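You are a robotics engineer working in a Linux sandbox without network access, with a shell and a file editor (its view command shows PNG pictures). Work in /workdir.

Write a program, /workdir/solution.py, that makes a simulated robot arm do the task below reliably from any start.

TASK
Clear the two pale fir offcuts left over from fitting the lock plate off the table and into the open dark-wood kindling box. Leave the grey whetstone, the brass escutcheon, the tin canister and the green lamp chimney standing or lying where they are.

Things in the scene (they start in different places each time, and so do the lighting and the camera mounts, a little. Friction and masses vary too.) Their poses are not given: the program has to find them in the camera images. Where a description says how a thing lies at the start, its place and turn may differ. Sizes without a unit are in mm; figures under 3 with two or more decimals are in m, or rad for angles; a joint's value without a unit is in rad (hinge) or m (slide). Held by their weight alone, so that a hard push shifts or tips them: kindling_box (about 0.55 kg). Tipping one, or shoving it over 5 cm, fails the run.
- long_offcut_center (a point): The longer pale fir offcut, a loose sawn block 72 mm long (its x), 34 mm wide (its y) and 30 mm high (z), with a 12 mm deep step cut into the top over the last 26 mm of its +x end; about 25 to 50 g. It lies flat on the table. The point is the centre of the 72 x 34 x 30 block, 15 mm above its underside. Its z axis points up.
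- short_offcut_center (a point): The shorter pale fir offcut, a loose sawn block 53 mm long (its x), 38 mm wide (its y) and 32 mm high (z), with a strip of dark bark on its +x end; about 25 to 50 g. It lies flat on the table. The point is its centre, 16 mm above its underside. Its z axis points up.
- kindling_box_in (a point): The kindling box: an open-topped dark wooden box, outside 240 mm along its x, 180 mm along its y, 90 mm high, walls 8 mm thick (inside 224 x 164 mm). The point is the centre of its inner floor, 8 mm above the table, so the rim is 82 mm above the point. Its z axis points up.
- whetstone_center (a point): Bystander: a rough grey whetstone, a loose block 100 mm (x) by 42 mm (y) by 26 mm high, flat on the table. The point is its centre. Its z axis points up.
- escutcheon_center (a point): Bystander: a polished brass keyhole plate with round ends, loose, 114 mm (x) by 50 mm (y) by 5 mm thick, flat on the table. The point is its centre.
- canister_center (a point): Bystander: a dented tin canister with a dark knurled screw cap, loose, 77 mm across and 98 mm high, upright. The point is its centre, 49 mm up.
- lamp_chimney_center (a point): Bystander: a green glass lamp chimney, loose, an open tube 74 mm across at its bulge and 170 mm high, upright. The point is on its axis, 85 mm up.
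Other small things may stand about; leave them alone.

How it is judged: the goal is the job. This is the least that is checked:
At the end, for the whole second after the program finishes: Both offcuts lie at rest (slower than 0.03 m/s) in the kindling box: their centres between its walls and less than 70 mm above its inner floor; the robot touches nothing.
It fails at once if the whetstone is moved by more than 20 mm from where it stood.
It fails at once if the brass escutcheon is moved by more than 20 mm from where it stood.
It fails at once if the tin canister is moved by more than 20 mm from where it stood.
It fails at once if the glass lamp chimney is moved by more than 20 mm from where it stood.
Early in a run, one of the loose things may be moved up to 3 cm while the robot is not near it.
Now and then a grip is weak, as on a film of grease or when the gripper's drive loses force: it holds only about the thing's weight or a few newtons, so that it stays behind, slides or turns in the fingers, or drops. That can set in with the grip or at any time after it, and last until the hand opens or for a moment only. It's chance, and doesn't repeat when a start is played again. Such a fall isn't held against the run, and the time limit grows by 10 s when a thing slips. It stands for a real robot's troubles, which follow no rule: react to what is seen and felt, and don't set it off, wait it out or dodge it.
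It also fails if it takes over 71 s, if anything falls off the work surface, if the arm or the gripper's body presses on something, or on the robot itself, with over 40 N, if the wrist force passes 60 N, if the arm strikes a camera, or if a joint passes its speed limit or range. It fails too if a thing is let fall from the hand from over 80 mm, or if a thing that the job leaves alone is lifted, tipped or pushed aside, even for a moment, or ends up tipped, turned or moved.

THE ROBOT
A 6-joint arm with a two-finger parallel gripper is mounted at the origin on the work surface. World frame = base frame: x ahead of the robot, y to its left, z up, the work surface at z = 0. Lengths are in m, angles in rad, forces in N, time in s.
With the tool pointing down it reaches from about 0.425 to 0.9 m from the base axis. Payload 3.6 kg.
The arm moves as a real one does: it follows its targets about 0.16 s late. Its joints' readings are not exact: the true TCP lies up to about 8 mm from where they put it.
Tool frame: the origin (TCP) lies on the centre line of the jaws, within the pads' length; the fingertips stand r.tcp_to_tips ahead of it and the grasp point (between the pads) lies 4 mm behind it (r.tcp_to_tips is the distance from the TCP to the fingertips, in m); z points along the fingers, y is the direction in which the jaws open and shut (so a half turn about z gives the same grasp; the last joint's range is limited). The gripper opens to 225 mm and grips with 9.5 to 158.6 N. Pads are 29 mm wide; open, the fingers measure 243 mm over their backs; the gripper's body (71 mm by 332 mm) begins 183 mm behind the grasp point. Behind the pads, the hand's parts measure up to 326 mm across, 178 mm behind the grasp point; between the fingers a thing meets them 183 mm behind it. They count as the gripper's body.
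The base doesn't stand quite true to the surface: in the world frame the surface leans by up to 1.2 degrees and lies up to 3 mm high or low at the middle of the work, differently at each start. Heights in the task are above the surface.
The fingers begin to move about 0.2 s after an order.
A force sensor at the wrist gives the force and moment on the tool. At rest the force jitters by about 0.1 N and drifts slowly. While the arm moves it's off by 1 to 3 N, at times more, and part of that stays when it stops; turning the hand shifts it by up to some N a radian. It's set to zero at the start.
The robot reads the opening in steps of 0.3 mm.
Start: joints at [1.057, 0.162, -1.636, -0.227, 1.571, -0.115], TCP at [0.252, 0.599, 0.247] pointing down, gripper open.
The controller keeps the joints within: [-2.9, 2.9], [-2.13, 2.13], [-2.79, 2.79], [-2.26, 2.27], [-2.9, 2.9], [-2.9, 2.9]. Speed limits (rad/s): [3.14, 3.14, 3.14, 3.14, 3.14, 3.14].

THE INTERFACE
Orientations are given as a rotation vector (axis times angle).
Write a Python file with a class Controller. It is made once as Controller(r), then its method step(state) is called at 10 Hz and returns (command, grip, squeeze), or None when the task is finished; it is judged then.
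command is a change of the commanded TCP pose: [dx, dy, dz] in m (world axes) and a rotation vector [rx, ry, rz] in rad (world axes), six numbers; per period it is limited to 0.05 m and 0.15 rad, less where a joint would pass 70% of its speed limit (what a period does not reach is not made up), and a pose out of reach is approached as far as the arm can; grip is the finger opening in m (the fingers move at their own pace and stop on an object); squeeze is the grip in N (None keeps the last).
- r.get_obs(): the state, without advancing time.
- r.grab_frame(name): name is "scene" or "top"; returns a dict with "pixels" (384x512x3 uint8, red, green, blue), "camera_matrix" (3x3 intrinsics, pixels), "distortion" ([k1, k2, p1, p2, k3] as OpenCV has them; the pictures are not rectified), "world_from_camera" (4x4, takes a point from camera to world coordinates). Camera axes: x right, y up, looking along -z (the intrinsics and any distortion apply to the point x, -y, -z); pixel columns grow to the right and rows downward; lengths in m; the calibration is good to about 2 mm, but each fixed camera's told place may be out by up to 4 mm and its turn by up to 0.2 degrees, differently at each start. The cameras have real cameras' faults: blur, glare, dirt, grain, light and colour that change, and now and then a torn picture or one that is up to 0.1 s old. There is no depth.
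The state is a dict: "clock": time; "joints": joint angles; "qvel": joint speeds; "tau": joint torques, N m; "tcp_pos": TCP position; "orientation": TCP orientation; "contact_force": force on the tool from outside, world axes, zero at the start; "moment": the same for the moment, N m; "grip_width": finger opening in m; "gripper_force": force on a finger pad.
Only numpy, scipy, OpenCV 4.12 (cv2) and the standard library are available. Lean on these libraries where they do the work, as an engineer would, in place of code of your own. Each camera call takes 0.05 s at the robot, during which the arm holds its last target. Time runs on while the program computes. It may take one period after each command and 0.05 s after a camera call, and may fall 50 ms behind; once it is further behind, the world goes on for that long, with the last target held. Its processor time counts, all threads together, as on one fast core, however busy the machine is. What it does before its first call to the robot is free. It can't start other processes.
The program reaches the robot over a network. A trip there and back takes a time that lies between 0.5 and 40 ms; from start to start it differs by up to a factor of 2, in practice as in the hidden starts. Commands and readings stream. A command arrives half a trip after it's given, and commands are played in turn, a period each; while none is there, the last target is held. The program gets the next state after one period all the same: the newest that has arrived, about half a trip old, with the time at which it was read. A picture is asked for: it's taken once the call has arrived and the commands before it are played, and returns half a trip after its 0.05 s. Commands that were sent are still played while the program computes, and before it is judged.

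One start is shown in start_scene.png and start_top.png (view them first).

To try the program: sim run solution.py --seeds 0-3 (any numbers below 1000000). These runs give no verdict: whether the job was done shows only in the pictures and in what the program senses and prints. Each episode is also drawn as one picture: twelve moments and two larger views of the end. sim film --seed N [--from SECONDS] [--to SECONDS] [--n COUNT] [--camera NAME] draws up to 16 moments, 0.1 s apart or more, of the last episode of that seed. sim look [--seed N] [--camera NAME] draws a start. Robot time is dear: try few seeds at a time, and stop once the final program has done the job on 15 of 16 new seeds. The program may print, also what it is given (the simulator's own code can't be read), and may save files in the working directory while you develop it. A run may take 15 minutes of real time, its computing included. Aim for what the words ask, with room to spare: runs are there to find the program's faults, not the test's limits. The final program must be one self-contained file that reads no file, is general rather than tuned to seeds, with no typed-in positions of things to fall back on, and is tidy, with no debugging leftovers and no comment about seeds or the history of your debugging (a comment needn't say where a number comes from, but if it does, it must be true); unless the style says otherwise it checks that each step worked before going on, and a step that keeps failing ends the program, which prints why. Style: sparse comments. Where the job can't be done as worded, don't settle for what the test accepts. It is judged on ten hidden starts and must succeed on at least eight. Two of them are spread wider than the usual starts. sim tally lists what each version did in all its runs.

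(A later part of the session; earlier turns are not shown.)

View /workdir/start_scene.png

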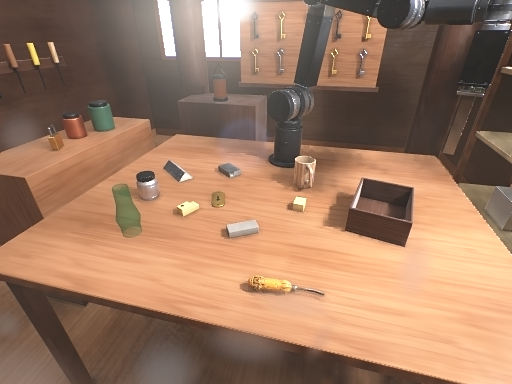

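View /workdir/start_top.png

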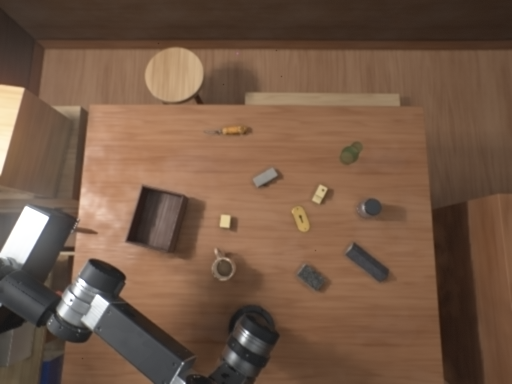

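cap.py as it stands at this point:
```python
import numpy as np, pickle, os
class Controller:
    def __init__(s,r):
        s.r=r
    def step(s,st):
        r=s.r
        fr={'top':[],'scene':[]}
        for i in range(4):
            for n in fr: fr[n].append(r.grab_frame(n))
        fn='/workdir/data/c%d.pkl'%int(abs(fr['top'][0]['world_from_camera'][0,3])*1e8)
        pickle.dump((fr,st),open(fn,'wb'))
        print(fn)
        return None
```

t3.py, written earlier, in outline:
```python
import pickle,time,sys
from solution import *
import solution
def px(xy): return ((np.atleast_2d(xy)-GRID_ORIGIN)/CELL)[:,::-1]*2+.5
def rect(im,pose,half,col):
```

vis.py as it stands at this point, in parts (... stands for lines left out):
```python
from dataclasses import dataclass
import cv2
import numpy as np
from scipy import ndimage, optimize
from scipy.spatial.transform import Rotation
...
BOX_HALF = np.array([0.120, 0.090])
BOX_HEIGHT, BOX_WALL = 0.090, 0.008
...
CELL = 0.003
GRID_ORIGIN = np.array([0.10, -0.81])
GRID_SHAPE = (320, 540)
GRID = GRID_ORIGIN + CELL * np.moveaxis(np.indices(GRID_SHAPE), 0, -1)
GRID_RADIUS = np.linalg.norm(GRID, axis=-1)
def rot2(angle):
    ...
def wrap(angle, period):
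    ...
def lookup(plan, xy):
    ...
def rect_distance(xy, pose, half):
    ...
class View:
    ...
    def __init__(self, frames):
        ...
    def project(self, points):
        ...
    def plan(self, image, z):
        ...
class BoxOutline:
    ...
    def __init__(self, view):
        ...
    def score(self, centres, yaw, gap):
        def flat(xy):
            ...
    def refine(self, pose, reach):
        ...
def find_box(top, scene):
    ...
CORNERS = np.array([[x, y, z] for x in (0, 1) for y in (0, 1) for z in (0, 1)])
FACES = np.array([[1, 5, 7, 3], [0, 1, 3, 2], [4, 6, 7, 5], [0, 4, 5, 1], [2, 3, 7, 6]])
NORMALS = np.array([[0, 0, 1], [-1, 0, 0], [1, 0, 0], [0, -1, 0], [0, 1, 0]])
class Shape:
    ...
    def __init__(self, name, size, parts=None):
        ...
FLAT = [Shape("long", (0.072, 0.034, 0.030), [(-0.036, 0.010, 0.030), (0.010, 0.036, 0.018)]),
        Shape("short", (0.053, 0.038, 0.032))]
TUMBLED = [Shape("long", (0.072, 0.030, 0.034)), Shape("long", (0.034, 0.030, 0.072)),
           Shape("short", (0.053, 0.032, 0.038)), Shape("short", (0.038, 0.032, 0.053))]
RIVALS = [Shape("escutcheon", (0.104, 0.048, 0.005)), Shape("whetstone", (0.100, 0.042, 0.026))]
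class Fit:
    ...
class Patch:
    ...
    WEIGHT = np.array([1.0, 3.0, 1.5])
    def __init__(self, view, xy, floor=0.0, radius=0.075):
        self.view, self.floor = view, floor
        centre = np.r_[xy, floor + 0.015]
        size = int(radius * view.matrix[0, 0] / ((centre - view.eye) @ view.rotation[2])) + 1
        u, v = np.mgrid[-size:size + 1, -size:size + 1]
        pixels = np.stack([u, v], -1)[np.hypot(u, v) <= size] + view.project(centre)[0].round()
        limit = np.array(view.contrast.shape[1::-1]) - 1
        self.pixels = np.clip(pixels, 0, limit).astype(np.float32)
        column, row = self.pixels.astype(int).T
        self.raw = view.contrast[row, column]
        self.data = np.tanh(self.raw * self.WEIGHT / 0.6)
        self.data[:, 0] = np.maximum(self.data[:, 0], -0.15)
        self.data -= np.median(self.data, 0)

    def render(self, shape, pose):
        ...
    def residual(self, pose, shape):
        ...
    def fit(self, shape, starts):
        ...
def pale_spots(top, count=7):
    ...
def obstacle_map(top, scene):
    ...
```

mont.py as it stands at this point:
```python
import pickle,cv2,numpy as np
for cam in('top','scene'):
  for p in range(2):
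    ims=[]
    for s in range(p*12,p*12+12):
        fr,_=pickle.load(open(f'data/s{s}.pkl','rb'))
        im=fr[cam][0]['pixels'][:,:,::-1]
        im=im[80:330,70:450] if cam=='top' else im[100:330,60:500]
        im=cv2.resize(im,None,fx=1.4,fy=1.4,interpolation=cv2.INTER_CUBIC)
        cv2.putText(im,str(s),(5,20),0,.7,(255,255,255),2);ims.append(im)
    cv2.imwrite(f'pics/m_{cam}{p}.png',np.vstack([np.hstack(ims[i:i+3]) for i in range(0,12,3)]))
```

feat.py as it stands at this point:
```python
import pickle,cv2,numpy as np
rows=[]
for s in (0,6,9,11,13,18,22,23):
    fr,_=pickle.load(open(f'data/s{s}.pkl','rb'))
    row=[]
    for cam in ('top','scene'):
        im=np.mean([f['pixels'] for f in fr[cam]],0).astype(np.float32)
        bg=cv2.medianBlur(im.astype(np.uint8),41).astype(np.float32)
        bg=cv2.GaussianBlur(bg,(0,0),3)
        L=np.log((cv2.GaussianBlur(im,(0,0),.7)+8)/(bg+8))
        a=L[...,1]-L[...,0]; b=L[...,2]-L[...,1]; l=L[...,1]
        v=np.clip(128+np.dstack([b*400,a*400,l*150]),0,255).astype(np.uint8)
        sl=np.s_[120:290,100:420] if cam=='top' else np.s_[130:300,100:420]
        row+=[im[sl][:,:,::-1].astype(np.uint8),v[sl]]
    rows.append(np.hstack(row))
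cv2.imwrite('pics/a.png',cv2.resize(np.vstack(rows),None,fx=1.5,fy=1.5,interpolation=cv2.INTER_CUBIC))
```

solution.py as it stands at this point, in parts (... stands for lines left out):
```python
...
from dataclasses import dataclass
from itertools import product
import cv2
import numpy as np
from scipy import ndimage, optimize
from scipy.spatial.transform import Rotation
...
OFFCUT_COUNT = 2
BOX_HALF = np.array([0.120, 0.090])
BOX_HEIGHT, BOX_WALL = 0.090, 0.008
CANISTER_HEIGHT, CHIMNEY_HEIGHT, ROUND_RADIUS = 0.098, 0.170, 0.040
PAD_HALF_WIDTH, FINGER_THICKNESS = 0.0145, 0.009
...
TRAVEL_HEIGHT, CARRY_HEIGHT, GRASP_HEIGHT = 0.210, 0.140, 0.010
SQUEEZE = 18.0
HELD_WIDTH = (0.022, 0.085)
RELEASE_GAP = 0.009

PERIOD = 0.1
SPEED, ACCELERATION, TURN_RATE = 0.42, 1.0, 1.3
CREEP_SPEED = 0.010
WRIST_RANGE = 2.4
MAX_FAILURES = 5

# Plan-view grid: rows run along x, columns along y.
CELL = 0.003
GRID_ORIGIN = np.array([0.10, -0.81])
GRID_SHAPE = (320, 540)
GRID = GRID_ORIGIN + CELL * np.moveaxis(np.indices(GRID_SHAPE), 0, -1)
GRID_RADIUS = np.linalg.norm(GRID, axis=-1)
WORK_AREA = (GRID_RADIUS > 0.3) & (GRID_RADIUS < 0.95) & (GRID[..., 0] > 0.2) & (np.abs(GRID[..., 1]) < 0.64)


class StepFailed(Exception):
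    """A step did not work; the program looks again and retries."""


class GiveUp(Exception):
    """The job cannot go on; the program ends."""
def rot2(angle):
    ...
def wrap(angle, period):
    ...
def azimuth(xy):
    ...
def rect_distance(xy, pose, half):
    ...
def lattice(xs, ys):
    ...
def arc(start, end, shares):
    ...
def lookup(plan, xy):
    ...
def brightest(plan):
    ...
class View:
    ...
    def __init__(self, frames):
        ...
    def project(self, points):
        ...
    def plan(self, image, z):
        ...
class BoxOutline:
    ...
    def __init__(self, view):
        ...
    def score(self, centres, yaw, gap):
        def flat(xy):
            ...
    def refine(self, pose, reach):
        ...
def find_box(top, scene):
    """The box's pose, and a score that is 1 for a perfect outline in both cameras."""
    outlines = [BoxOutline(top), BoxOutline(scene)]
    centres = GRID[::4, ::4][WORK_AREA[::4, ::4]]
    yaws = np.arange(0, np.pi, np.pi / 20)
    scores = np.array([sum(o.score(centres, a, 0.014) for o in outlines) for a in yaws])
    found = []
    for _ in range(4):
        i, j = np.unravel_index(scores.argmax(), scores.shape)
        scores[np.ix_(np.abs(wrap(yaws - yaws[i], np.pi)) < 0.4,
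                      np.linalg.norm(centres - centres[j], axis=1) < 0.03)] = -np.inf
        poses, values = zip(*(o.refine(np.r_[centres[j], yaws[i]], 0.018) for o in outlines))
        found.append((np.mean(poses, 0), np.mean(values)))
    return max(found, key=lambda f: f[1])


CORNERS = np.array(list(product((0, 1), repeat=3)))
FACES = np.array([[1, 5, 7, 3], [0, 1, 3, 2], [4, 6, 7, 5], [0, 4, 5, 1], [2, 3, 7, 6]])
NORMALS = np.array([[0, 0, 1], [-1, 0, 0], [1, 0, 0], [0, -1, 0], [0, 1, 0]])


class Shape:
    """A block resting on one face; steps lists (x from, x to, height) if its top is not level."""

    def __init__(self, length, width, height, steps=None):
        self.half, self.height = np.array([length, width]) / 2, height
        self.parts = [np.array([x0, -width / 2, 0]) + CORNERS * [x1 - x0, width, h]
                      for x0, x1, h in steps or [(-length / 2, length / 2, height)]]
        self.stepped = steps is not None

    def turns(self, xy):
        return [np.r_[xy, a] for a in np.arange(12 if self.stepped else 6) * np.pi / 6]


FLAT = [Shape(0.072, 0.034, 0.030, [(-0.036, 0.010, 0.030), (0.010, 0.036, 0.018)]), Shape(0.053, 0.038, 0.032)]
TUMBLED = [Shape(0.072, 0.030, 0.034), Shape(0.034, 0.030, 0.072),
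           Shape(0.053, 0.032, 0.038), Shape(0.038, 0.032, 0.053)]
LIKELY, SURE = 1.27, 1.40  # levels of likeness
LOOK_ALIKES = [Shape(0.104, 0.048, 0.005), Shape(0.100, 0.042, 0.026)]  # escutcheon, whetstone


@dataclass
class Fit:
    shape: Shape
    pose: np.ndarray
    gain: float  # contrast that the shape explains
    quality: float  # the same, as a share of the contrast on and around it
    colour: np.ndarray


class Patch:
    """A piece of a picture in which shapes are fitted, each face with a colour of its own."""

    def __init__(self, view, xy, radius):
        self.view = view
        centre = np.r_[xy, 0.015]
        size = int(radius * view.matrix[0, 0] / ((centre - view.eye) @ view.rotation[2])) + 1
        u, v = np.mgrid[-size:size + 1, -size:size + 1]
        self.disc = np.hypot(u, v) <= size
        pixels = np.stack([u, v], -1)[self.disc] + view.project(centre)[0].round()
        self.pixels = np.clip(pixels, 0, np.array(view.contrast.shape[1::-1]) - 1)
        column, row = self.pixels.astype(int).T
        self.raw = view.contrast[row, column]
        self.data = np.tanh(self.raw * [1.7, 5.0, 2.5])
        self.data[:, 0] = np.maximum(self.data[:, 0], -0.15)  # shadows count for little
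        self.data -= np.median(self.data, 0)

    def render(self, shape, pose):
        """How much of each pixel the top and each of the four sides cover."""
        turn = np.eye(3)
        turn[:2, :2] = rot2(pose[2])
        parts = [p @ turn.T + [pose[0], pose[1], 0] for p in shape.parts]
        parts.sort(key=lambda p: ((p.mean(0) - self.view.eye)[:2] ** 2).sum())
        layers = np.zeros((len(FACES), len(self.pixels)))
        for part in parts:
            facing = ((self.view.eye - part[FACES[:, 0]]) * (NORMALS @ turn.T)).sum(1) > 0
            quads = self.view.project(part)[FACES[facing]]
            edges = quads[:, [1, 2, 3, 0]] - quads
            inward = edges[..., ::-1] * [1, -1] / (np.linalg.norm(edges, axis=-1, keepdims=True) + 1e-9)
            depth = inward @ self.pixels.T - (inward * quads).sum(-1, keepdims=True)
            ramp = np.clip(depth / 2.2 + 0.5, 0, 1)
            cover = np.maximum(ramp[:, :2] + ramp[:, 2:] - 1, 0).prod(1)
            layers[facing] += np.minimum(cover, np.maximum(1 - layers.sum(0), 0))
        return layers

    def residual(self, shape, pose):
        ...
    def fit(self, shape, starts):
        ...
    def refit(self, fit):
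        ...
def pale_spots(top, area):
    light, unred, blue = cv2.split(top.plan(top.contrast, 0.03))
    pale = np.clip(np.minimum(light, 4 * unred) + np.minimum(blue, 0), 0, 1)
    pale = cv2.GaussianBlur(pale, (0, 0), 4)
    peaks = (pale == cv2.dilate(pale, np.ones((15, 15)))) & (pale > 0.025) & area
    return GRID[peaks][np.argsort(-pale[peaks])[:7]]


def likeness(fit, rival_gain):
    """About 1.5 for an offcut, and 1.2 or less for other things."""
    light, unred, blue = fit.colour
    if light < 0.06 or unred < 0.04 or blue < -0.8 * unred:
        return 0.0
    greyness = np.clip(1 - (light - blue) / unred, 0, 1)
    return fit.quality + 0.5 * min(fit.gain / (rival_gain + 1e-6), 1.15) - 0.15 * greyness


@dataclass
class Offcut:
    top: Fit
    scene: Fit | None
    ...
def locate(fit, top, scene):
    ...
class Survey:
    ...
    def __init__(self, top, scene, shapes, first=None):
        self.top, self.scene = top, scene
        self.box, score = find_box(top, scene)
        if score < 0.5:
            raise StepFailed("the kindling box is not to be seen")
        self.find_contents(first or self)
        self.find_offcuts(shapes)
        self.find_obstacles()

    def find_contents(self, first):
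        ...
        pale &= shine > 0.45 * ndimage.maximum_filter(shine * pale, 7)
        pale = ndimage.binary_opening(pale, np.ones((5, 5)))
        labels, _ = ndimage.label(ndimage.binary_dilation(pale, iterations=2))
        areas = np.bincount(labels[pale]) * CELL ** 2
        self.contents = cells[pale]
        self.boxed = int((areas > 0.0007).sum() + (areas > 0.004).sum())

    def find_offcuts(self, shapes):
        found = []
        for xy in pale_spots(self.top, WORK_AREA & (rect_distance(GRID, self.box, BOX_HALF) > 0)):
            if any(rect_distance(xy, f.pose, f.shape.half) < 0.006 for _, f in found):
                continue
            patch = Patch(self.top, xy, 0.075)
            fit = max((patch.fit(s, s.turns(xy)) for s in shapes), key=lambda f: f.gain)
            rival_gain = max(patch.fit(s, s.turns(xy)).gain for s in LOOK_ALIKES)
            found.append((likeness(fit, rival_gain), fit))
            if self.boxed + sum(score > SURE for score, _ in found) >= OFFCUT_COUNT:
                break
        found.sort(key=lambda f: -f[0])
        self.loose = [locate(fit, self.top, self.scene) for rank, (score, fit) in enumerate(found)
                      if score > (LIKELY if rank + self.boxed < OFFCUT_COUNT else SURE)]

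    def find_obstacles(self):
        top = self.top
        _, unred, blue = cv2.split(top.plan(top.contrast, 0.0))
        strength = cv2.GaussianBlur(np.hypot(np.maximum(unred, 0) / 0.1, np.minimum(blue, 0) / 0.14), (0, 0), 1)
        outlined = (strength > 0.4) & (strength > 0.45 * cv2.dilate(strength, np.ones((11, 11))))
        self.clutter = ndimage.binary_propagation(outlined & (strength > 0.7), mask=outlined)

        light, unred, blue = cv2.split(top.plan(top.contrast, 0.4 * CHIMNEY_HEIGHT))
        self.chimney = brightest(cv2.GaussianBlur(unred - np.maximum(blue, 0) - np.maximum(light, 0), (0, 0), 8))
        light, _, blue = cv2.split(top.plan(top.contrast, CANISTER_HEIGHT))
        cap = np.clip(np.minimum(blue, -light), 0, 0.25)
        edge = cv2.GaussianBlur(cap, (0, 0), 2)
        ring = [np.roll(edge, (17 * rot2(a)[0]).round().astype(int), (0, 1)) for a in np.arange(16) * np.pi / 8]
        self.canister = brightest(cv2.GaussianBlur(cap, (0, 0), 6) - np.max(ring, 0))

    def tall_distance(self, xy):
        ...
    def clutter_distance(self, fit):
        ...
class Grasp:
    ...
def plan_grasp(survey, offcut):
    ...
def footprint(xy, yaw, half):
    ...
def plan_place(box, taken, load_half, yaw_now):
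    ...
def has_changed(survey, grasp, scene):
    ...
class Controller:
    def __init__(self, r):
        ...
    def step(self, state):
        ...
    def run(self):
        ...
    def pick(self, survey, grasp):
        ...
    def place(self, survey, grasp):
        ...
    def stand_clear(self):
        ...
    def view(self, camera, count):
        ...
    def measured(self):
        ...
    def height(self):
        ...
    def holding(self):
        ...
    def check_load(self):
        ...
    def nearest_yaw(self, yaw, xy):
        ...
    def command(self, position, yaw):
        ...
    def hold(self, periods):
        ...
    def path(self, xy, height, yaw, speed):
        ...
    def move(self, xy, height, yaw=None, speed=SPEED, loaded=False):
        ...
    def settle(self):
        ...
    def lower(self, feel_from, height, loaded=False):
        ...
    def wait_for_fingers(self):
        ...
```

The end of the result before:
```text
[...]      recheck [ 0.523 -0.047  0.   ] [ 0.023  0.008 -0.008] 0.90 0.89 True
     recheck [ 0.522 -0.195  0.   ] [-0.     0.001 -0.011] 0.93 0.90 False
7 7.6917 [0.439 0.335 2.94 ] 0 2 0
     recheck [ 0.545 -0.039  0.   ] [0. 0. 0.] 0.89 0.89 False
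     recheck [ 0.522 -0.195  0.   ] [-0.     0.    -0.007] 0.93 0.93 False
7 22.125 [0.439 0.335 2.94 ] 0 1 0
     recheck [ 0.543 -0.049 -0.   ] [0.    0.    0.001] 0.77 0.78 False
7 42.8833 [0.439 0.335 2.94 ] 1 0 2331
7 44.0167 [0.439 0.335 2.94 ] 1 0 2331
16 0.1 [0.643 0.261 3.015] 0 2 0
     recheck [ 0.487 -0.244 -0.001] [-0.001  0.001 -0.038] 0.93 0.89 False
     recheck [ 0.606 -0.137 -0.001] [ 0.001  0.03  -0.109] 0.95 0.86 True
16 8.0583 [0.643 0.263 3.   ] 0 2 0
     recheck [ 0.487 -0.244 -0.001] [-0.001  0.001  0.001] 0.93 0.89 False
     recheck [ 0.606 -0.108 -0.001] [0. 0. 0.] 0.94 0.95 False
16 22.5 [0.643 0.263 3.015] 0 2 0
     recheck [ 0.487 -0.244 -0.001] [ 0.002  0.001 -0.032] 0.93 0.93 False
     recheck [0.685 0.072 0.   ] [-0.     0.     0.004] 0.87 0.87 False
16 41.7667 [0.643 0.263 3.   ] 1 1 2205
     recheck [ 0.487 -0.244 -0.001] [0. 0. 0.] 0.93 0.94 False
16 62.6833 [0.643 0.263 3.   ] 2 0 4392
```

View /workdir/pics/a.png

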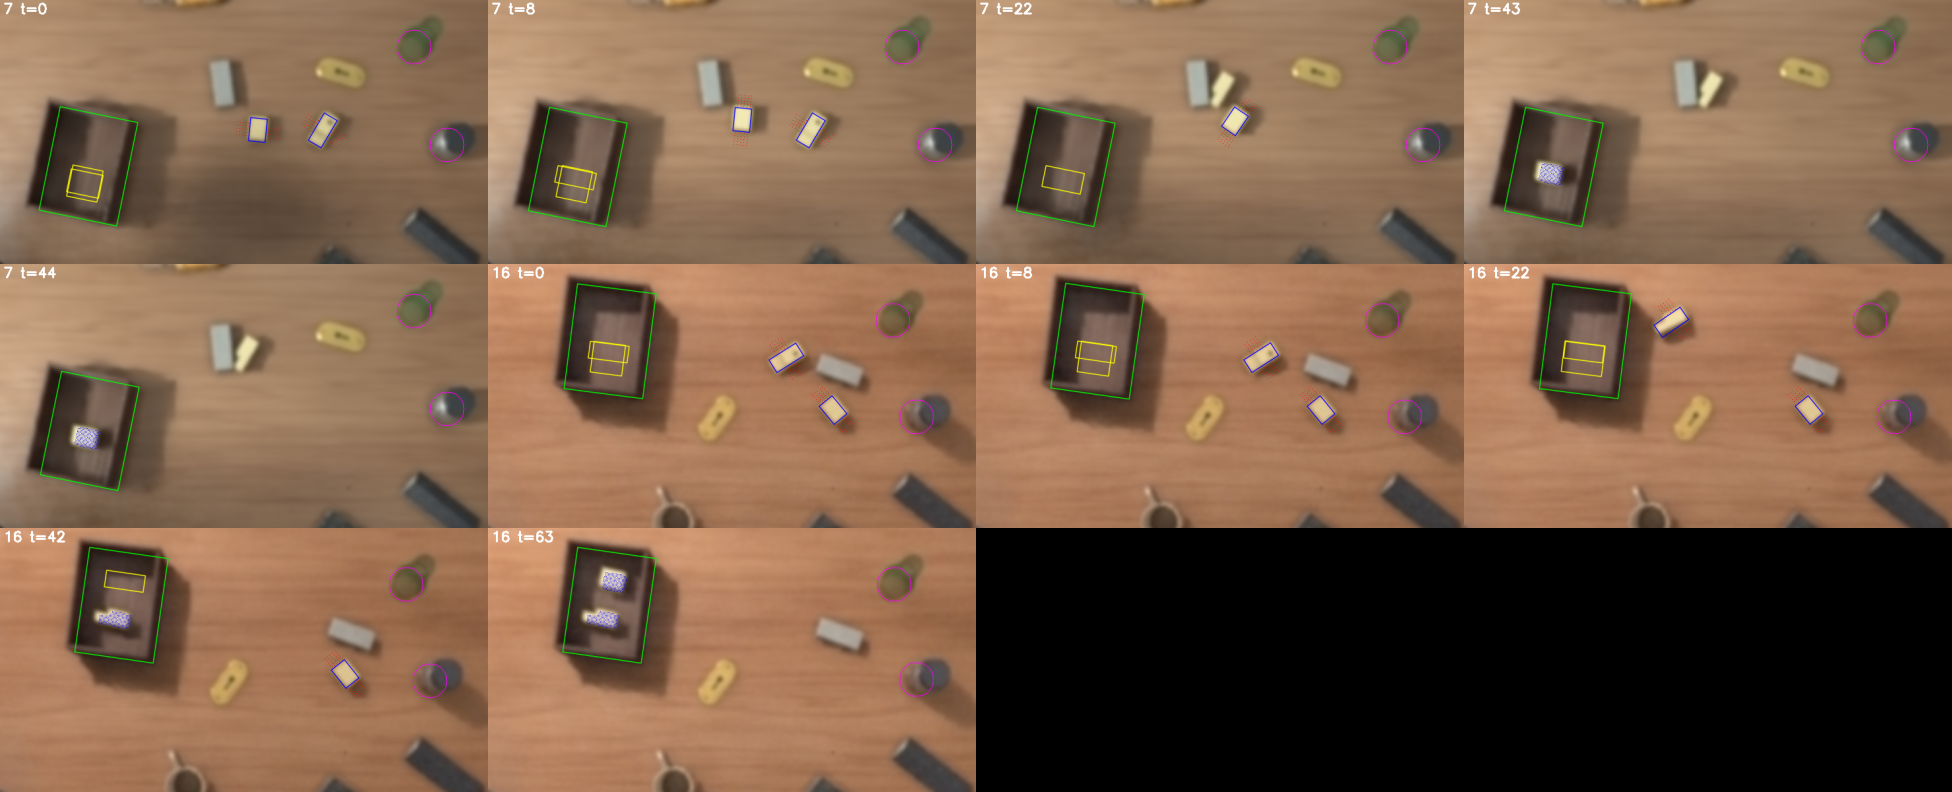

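```bash
cd /workdir; python3 - <<'E'
s=open('solution.py').read()
def rep(a,b):
    global s
    assert s.count(a)==1,a
    s=s.replace(a,b)
rep('''    def render(self, shape, pose):''','''    def isolate(self):
        """Blanks out what differs in colour from the middle, such as a thing touching the offcut."""
        middle = np.linalg.norm(self.pixels - self.pixels.mean(0), axis=1) < 2.5
        hue = self.raw * self.WEIGHT
        hue /= np.linalg.norm(hue, axis=1, keepdims=True) + 1e-9
        own = hue[middle].mean(0)
        agreement = hue @ own / (np.linalg.norm(own) + 1e-9)
        self.data *= np.clip((agreement - 0.88) / 0.07, 0, 1)[:, None]

    def render(self, shape, pose):''')
rep('self.raw * [1.7, 5.0, 2.5]','self.raw * self.WEIGHT')
rep('''of its own."""

''','''of its own."""

    WEIGHT = np.array([1.7, 5.0, 2.5])

''')
rep('''def likeness(fit, rival_gain):
    """About 1.5 for an offcut, and 1.2 or less for other things."""
    light, unred, blue = fit.colour
    if light < 0.06 or unred < 0.04 or blue < -0.8 * unred:
        return 0.0
    greyness = np.clip(1 - (light - blue) / unred, 0, 1)
    return fit.quality + 0.5 * min(fit.gain / (rival_gain + 1e-6), 1.15) - 0.15 * greyness
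''','''def identify(patch, xy, shapes):
    """A likeness, about 1.5 for an offcut and 1.2 or less for other things, and the best fit."""
    fit = max((patch.fit(s, s.turns(xy)) for s in shapes), key=lambda f: f.gain)
    light, unred, blue = fit.colour
    if light < 0.06 or unred < 0.04 or blue < -0.8 * unred:
        return 0.0, fit
    rival_gain = max(patch.fit(s, s.turns(xy)).gain for s in LOOK_ALIKES)
    greyness = np.clip(1 - (light - blue) / unred, 0, 1)
    return fit.quality + 0.5 * min(fit.gain / (rival_gain + 1e-6), 1.15) - 0.15 * greyness, fit
''')
open('solution.py','w').write(s)
E
cat > t5.py <<'E'
import pickle,glob
from solution import *
from multiprocessing import Pool
np.set_printoptions(precision=3,suppress=True,linewidth=200)
def one(fn):
    d=pickle.load(open(fn,'rb'));out=[]
    if 'run' in fn:
        v=d[1];prs=[(fr,(v[i-1] if v[0][1]=='scene' else v[i+1])[2],t) for i,(t,c,fr) in enumerate(v) if c=='top' and len(fr)==5][:5]
    else: prs=[(d[0]['top'],d[0]['scene'],0)]
    for a,b,t in prs:
        top=View(a);box,_=find_box(top,View(b))
        for xy in pale_spots(top,WORK_AREA&(rect_distance(GRID,box,BOX_HALF)>0)):
            p=Patch(top,xy,.075);s1,f1=identify(p,xy,FLAT+TUMBLED);p.isolate();s2,f2=identify(p,xy,FLAT+TUMBLED)
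            out.append((fn,t,s1,s2,f1,f2))
    return out
if __name__=='__main__':
    res=sum(Pool(4).map(one,glob.glob('data/s*.pkl')+glob.glob('data/run*.pkl')),[])
    good=[r for r in res if r[2]>1.4]
    print(len(good),np.percentile([r[2] for r in good],[0,5,50]),np.percentile([r[3] for r in good],[0,5,50]),np.percentile([np.linalg.norm((r[4].pose-r[5].pose)[:2]) for r in good],[50,95,100]))
    for r in sorted([r for r in res if r[2]<=1.4],key=lambda r:-max(r[2:4]))[:30]: print(r[0],r[1],'%.2f %.2f'%r[2:4],r[5].pose,r[5].shape.half*2,r[5].colour,'%.0f'%r[5].gain)
E
OPENBLAS_NUM_THREADS=1 python3 t5.py
```

```text
101 [1.418 1.459 1.498] [1.476 1.514 1.543] [0.001 0.002 0.002]
data/run7.pkl 22.125 1.09 1.47 [ 0.611 -0.02   2.694] [0.072 0.03 ] [ 0.464  0.159 -0.004] 72
data/s8.pkl 0 1.04 1.47 [0.199 0.643 0.929] [0.053 0.038] [0.416 0.113 0.06 ] 90
data/run7.pkl 42.8833 1.07 1.47 [ 0.611 -0.02   2.694] [0.072 0.03 ] [ 0.458  0.163 -0.004] 86
data/run7.pkl 44.0167 1.07 1.47 [ 0.611 -0.02   2.694] [0.072 0.03 ] [ 0.459  0.162 -0.004] 86
data/run11.pkl 6.75 0.00 1.42 [0.213 0.627 2.347] [0.038 0.032] [0.157 0.04  0.025] 13
data/run100.pkl 46.8667 1.23 1.41 [0.208 0.477 2.678] [0.072 0.034] [0.133 0.06  0.056] 11
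data/run100.pkl 28.125 1.32 1.41 [0.204 0.478 2.449] [0.053 0.038] [0.138 0.063 0.061] 13
data/run100.pkl 7.9833 1.29 1.39 [0.208 0.477 2.63 ] [0.072 0.034] [0.136 0.059 0.051] 11
data/run102.pkl 38.1083 1.20 1.36 [0.247 0.57  1.013] [0.072 0.03 ] [0.122 0.045 0.04 ] 7
data/run21.pkl 38.5417 1.11 1.35 [0.443 0.545 2.725] [0.038 0.032] [0.081 0.042 0.025] 1
data/run102.pkl 38.1083 1.23 1.34 [0.247 0.571 1.012] [0.072 0.03 ] [0.121 0.045 0.039] 10
data/s21.pkl 0 1.10 1.33 [0.336 0.551 2.607] [0.072 0.03 ] [0.086 0.05  0.031] 4
data/run103.pkl 49.5083 0.00 1.30 [ 0.542 -0.404  1.856] [0.038 0.032] [0.255 0.175 0.183] 40
data/run21.pkl 0.1 1.30 1.29 [0.338 0.553 2.521] [0.072 0.03 ] [0.087 0.05  0.028] 4
data/run103.pkl 30.3167 0.00 1.30 [ 0.542 -0.404  1.856] [0.038 0.032] [0.256 0.177 0.184] 40
data/run103.pkl 9.0 0.00 1.29 [ 0.542 -0.406  2.334] [0.038 0.032] [0.27  0.183 0.187] 42
data/s19.pkl 0 0.78 1.29 [0.343 0.668 2.025] [0.034 0.03 ] [0.176 0.051 0.05 ] 4
data/run7.pkl 0.0917 0.00 1.28 [ 0.487 -0.45   0.627] [0.038 0.032] [0.252 0.209 0.202] 48
data/run101.pkl 39.8 0.88 1.28 [0.253 0.518 1.081] [0.072 0.034] [0.082 0.048 0.048] 6
data/run7.pkl 7.6917 0.00 1.28 [ 0.487 -0.45   2.963] [0.038 0.032] [0.245 0.208 0.202] 48
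data/s7.pkl 0 0.00 1.28 [ 0.487 -0.45   0.628] [0.038 0.032] [0.251 0.209 0.202] 48
data/s22.pkl 0 0.00 1.28 [0.244 0.554 1.141] [0.072 0.03 ] [0.154 0.042 0.016] 8
data/run7.pkl 42.8833 0.00 1.27 [ 0.487 -0.45   0.642] [0.038 0.032] [0.247 0.209 0.202] 47
data/run7.pkl 44.0167 0.00 1.27 [ 0.487 -0.45   0.647] [0.038 0.032] [0.247 0.209 0.202] 47
data/s23.pkl 0 0.00 1.27 [0.309 0.627 1.175] [0.053 0.038] [0.157 0.043 0.022] 4
data/s2.pkl 0 1.26 1.27 [0.405 0.628 0.501] [0.053 0.038] [0.135 0.059 0.046] 7
data/run7.pkl 22.125 0.00 1.27 [ 0.487 -0.45   0.631] [0.038 0.032] [0.245 0.209 0.203] 48
data/run21.pkl 38.5417 1.25 1.27 [0.34  0.554 2.527] [0.072 0.03 ] [0.085 0.048 0.025] 4
data/s21.pkl 0 0.00 1.27 [0.556 0.651 1.444] [0.072 0.03 ] [0.092 0.044 0.026] 6
data/run101.pkl 0.1 0.89 1.26 [0.251 0.518 1.081] [0.072 0.034] [0.083 0.046 0.046] 6
```

```bash
cd /workdir; python3 - <<'E'
s=open('solution.py').read()
def rep(a,b):
    global s
    assert s.count(a)==1,a
    s=s.replace(a,b)
a=s.index('    def find_offcuts');b=s.index('    def find_obstacles')
s=s[:a]+'''    def find_offcuts(self, shapes):
        area = PICK_AREA & (self.tall_distance(GRID) > 0)
        spots, found = pale_spots(self.top, area), []
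        for isolated in (False, True):
            for xy in spots:
                if any(rect_distance(xy, f.pose, f.shape.half) < 0.006 for score, f in found if score > SURE):
                    continue
                patch = Patch(self.top, xy, 0.075)
                if isolated:
                    patch.isolate()
                score, fit = identify(patch, xy, shapes)
                if score > (SURE if isolated else LIKELY) and lookup(area * 1.0, fit.pose[None, :2])[0] > 0.5:
                    found = [f for f in found if np.linalg.norm((f[1].pose - fit.pose)[:2]) > 0.025]
                    found.append((score, fit))
                if self.boxed + sum(f[0] > SURE for f in found) >= OFFCUT_COUNT:
                    break
            else:
                continue
            break
        found.sort(key=lambda f: -f[0])
        self.loose = [locate(fit, self.top, self.scene) for rank, (score, fit) in enumerate(found)
                      if score > SURE or rank + self.boxed < OFFCUT_COUNT]

'''+s[b:]
a=s.index('        spots, found = pale_spots');b=s.index('        found.sort(')
s=s[:a]+'''        found = []
        for isolated, xy in product((False, True), pale_spots(self.top, area)):
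            sure = [fit for score, fit in found if score > SURE]
            if (sure or isolated) and self.boxed + len(sure) >= OFFCUT_COUNT:
                break
            if any(rect_distance(xy, fit.pose, fit.shape.half) < 0.006 for fit in sure):
                continue
            patch = Patch(self.top, xy, 0.075)
            if isolated:
                patch.isolate()
            score, fit = identify(patch, xy, shapes)
            if score > (SURE if isolated else LIKELY) and lookup(area.astype(np.uint8), fit.pose[None, :2])[0]:
                found = [f for f in found if np.linalg.norm((f[1].pose - fit.pose)[:2]) > 0.025]
                found.append((score, fit))
'''+s[b:]
rep('''        self.find_offcuts(shapes)
        self.find_obstacles()
''','''        self.find_obstacles()
        self.find_offcuts(shapes)
''')
rep('if light < 0.06 or','if fit.gain < 25 or light < 0.06 or')
rep('''(np.abs(GRID[..., 1]) < 0.64)
''','''(np.abs(GRID[..., 1]) < 0.64)
PICK_AREA = WORK_AREA & (GRID_RADIUS > 0.37) & (GRID[..., 1] < 0.56)  # clear of the parked arm
''')
rep('MAX_FAILURES = 5','MAX_FAILURES = 6')
open('solution.py','w').write(s)
E
cat > t6.py <<'E'
import pickle,glob,time
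from solution import *
from multiprocessing import Pool
def one(fn):
    d=pickle.load(open(fn,'rb'));out=[];first=None
    if 'run' in fn:
        v=d[1];prs=[(fr,(v[i-1] if v[0][1]=='scene' else v[i+1])[2],t) for i,(t,c,fr) in enumerate(v) if c=='top' and len(fr)==5][:6]
    else: prs=[(d[0]['top'],d[0]['scene'],0)]
    for a,b,t in prs:
        r=[]
        for sh in (FLAT,FLAT+TUMBLED):
            t0=time.process_time();sv=Survey(View(a),View(b),sh,first);first=first or sv
            r.append('%d+%d(%.1fs)'%(sv.boxed,len(sv.loose),time.process_time()-t0))
        out.append('/'.join(r))
        if 'run7' in fn:
            for o in sv.loose: g=plan_grasp(sv,o); out.append('[%s %.3f %.3f %s]'%(o.centre.round(3),g.opening,g.clearance,o.scene is not None))
    return fn[5:-4]+' '+' '.join(out)
if __name__=='__main__':
    print('\n'.join(Pool(4).map(one,sorted(glob.glob('data/s*.pkl')+glob.glob('data/run*.pkl')))))
E
OPENBLAS_NUM_THREADS=1 python3 t6.py
```

```text
run10 0+2(0.8s)/0+2(0.7s) 1+1(0.5s)/1+1(0.8s) 2+0(1.6s)/2+0(1.8s)
run100 0+2(0.5s)/0+2(0.7s) 0+2(0.6s)/0+2(0.8s) 1+1(0.4s)/1+1(0.5s) 2+0(0.8s)/2+0(2.2s)
run101 0+2(0.9s)/0+2(1.1s) 1+1(0.4s)/1+1(0.5s) 2+0(0.8s)/2+0(1.5s)
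run102 0+2(0.8s)/0+2(0.8s) 1+1(0.5s)/1+1(0.5s) 2+0(1.1s)/2+0(1.7s)
run103 0+2(0.5s)/0+2(0.7s) 0+2(0.6s)/0+2(0.8s) 1+1(0.5s)/1+1(0.6s) 2+0(1.3s)/2+0(1.6s)
run11 0+2(1.0s)/0+2(1.0s) 0+2(1.0s)/0+2(1.3s) 1+1(0.6s)/1+1(0.7s) 1+0(1.9s)/1+0(2.9s) 1+0(1.5s)/1+0(2.6s) 1+0(1.5s)/1+0(3.5s)
run15 0+2(1.0s)/0+2(0.7s) 1+1(0.5s)/1+1(0.6s) 2+0(0.8s)/2+0(1.4s)
run16 0+2(0.8s)/0+2(0.7s) 0+2(0.6s)/0+2(0.7s) 0+2(0.6s)/0+2(0.7s) 1+1(0.4s)/1+1(0.5s) 2+0(1.1s)/2+0(1.9s)
run17 0+2(0.9s)/0+2(0.9s) 1+1(0.7s)/1+1(0.8s) 2+0(1.1s)/2+0(1.7s)
run21 0+2(0.8s)/0+2(1.2s) 1+1(0.5s)/1+1(0.5s) 2+0(1.1s)/2+0(2.7s)
run4 0+2(0.8s)/0+2(0.9s) 1+1(0.8s)/1+1(0.9s) 2+0(1.1s)/2+0(2.2s)
run7 0+2(0.9s)/0+2(1.1s) [[ 0.523 -0.047  0.   ] 0.080 0.041 True] [[ 0.522 -0.195  0.   ] 0.076 0.069 True] 0+2(0.7s)/0+2(0.9s) [[ 0.545 -0.039  0.   ] 0.095 0.035 True] [[ 0.522 -0.195  0.   ] 0.076 0.079 True] 0+2(0.9s)/0+2(1.7s) [[ 0.543 -0.049 -0.   ] 0.095 0.024 True] [[ 0.61  -0.022  0.002] 0.108 0.011 True] 1+1(1.4s)/1+1(1.9s) [[ 0.61  -0.017  0.001] 0.114 0.011 True] 1+1(0.9s)/1+1(1.6s) [[ 0.61  -0.017  0.001] 0.114 0.011 True] 1+1(0.9s)/1+1(2.3s) [[ 0.61  -0.017  0.001] 0.114 0.012 True]
run9 0+2(0.9s)/0+2(0.9s) 0+2(1.0s)/0+2(0.8s) 1+1(0.5s)/1+1(0.6s) 2+0(0.9s)/2+0(2.1s)
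s0 0+2(0.7s)/0+2(0.7s)
s1 0+2(0.6s)/0+2(0.8s)
s10 0+2(0.9s)/0+2(1.0s)
s11 0+2(0.6s)/0+2(1.0s)
s12 0+2(0.9s)/0+2(1.2s)
s13 0+2(0.6s)/0+2(0.7s)
s14 0+2(0.6s)/0+2(0.7s)
s15 0+2(0.6s)/0+2(0.7s)
s16 0+2(0.6s)/0+2(1.0s)
s17 0+2(0.7s)/0+2(0.7s)
s18 0+2(0.6s)/0+2(0.8s)
s19 0+2(0.6s)/0+2(0.8s)
s2 0+2(0.6s)/0+2(0.9s)
s20 0+2(0.7s)/0+2(0.9s)
s21 0+2(0.6s)/0+2(0.7s)
s22 0+2(0.5s)/0+2(0.6s)
s23 0+2(0.5s)/0+2(0.6s)
s3 0+2(0.5s)/0+2(0.7s)
s4 0+2(0.8s)/0+2(0.7s)
s5 0+2(0.6s)/0+2(0.7s)
s6 0+2(0.5s)/0+2(0.6s)
s7 0+2(0.5s)/0+2(0.6s)
s8 0+2(0.5s)/0+2(0.6s)
s9 0+2(0.6s)/0+2(0.8s)
```

```bash
cd /workdir; sim run cap.py --seeds 200-223 > o.txt; awk '/^seed/{s=$2;sub(":","",s)} /pkl/{print "mv "$1" data/s"s".pkl"}' o.txt | sh
cat > t7.py <<'E'
from t3 import *
ims=[]
for s in range(200,224):
    fr,_=pickle.load(open(f'data/s{s}.pkl','rb'))
    a,b=View(fr['top']),View(fr['scene'])
    sv=Survey(a,b,FLAT)
    im,out=draw(sv);print(s,'box %.2f'%find_box(a,b)[1],[(round(identify(Patch(a,o.top.pose[:2],.075),o.top.pose[:2],FLAT)[0],2).item(),int(o.top.gain)) for o in sv.loose],*out,sep=' | ');ims.append(cv2.resize(im,None,fx=.66,fy=.66,interpolation=cv2.INTER_AREA))
cv2.imwrite('pics/a.png',np.vstack([np.hstack(ims[i:i+4]) for i in range(0,24,4)]))
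E
python3 t7.py
```

View /workdir/pics/a.png

```text
200 | box 0.86 | [(1.51, 113), (1.48, 104)] | c=[ 0.607 -0.118  0.002] q0.94 scTrue open 0.080 clr 0.083 room 0.045 | c=[0.508 0.036 0.001] q0.91 scTrue open 0.076 clr 0.109 room 0.037
201 | box 0.98 | [(1.49, 104), (1.47, 119)] | c=[ 0.422  0.019 -0.002] q0.92 scTrue open 0.080 clr 0.069 room 0.045 | c=[ 0.581 -0.208 -0.002] q0.90 scTrue open 0.076 clr 0.093 room 0.037
202 | box 0.81 | [(1.5, 155), (1.48, 188)] | c=[ 0.552 -0.096 -0.001] q0.93 scTrue open 0.095 clr 0.050 room 0.037 | c=[ 0.526 -0.002 -0.001] q0.91 scTrue open 0.064 clr 0.020 room 0.036
203 | box 0.77 | [(1.51, 117), (1.49, 167)] | c=[ 0.694 -0.201  0.   ] q0.94 scTrue open 0.080 clr 0.075 room 0.045 | c=[ 0.551 -0.113  0.   ] q0.92 scFalse open 0.076 clr 0.051 room 0.036
204 | box 0.86 | [(1.51, 97), (1.48, 100)] | c=[ 0.346 -0.24  -0.001] q0.93 scTrue open 0.080 clr 0.069 room 0.045 | c=[0.453 0.074 0.001] q0.90 scTrue open 0.076 clr 0.086 room 0.036
205 | box 0.87 | [(1.51, 136), (1.46, 102)] | c=[ 0.361 -0.306  0.002] q0.93 scTrue open 0.080 clr 0.041 room 0.045 | c=[ 0.654 -0.109  0.002] q0.89 scTrue open 0.114 clr 0.045 room 0.028
206 | box 0.76 | [(1.51, 100), (1.51, 134)] | c=[ 0.576 -0.304 -0.002] q0.93 scTrue open 0.080 clr 0.050 room 0.045 | c=[ 0.594  0.043 -0.002] q0.93 scTrue open 0.076 clr 0.047 room 0.036
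207 | box 0.82 | [(1.5, 131), (1.5, 98)] | c=[ 0.559 -0.044  0.001] q0.93 scTrue open 0.076 clr 0.073 room 0.037 | c=[0.536 0.086 0.   ] q0.93 scTrue open 0.080 clr 0.046 room 0.045
208 | box 0.76 | [(1.51, 87), (1.5, 132)] | c=[ 0.53  -0.078  0.001] q0.94 scTrue open 0.080 clr 0.061 room 0.045 | c=[ 0.67  -0.1    0.001] q0.93 scTrue open 0.076 clr 0.060 room 0.036
209 | box 0.76 | [(1.49, 155), (1.48, 118)] | c=[ 0.406 -0.189  0.006] q0.91 scTrue open 0.076 clr 0.076 room 0.037 | c=[ 0.7   -0.036  0.003] q0.91 scTrue open 0.080 clr 0.073 room 0.045
210 | box 0.95 | [(1.5, 109), (1.48, 137)] | c=[ 0.531 -0.348  0.002] q0.92 scTrue open 0.080 clr 0.051 room 0.045 | c=[ 0.523 -0.076  0.   ] q0.90 scTrue open 0.076 clr 0.035 room 0.036
211 | box 0.76 | [(1.48, 67), (1.47, 107)] | c=[ 0.428  0.098 -0.001] q0.90 scTrue open 0.080 clr 0.048 room 0.045 | c=[ 0.591 -0.211 -0.002] q0.91 scTrue open 0.076 clr 0.111 room 0.036
212 | box 0.93 | [(1.49, 109), (1.46, 114)] | c=[0.512 0.039 0.002] q0.91 scTrue open 0.080 clr 0.105 room 0.045 | c=[ 0.603 -0.111  0.003] q0.89 scTrue open 0.114 clr 0.051 room 0.028
213 | box 0.75 | [(1.5, 109), (1.49, 131)] | c=[ 0.498  0.028 -0.001] q0.92 scTrue open 0.080 clr 0.087 room 0.045 | c=[ 0.592 -0.205  0.001] q0.92 scTrue open 0.076 clr 0.060 room 0.036
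214 | box 0.85 | [(1.51, 80), (1.47, 61)] | c=[ 0.611 -0.263 -0.002] q0.93 scTrue open 0.080 clr 0.095 room 0.045 | c=[ 0.511  0.016 -0.   ] q0.89 scTrue open 0.114 clr 0.050 room 0.028
215 | box 0.83 | [(1.51, 109), (1.48, 136)] | c=[ 0.655 -0.211 -0.001] q0.93 scTrue open 0.080 clr 0.097 room 0.045 | c=[ 0.447  0.008 -0.001] q0.91 scTrue open 0.076 clr 0.108 room 0.036
216 | box 0.72 | [(1.49, 127), (1.48, 154)] | c=[ 0.624 -0.057  0.003] q0.92 scTrue open 0.095 clr 0.032 room 0.037 | c=[ 0.545 -0.05   0.002] q0.90 scTrue open 0.114 clr 0.045 room 0.028
217 | box 0.82 | [(1.51, 89), (1.48, 141)] | c=[ 0.535 -0.256  0.001] q0.94 scTrue open 0.080 clr 0.030 room 0.045 | c=[0.697 0.07  0.   ] q0.92 scTrue open 0.076 clr 0.062 room 0.036
218 | box 0.91 | [(1.48, 116), (1.48, 60)] | c=[ 0.375 -0.299  0.002] q0.91 scTrue open 0.076 clr 0.072 room 0.037 | c=[ 0.455 -0.031  0.   ] q0.91 scTrue open 0.080 clr 0.071 room 0.045
219 | box 0.76 | [(1.49, 145), (1.49, 145)] | c=[ 0.384 -0.268 -0.001] q0.92 scTrue open 0.076 clr 0.089 room 0.037 | c=[ 0.557  0.034 -0.001] q0.91 scTrue open 0.080 clr 0.027 room 0.035
220 | box 0.84 | [(1.5, 114), (1.49, 136)] | c=[ 0.6    0.045 -0.   ] q0.93 scTrue open 0.080 clr 0.053 room 0.045 | c=[ 0.393 -0.326 -0.003] q0.91 scTrue open 0.076 clr 0.042 room 0.037
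221 | box 0.89 | [(1.52, 111), (1.49, 109)] | c=[ 0.608 -0.139 -0.001] q0.95 scTrue open 0.080 clr 0.092 room 0.045 | c=[ 0.552  0.031 -0.001] q0.92 scTrue open 0.076 clr 0.067 room 0.037
222 | box 0.99 | [(1.49, 122), (1.49, 131)] | c=[ 0.547 -0.021 -0.   ] q0.92 scTrue open 0.080 clr 0.059 room 0.045 | c=[ 0.518 -0.374  0.001] q0.91 scTrue open 0.076 clr 0.057 room 0.036
223 | box 0.81 | [(1.51, 114), (1.51, 149)] | c=[ 0.583 -0.025 -0.001] q0.94 scTrue open 0.080 clr 0.044 room 0.045 | c=[ 0.565 -0.332  0.   ] q0.94 scTrue open 0.076 clr 0.031 room 0.036
```

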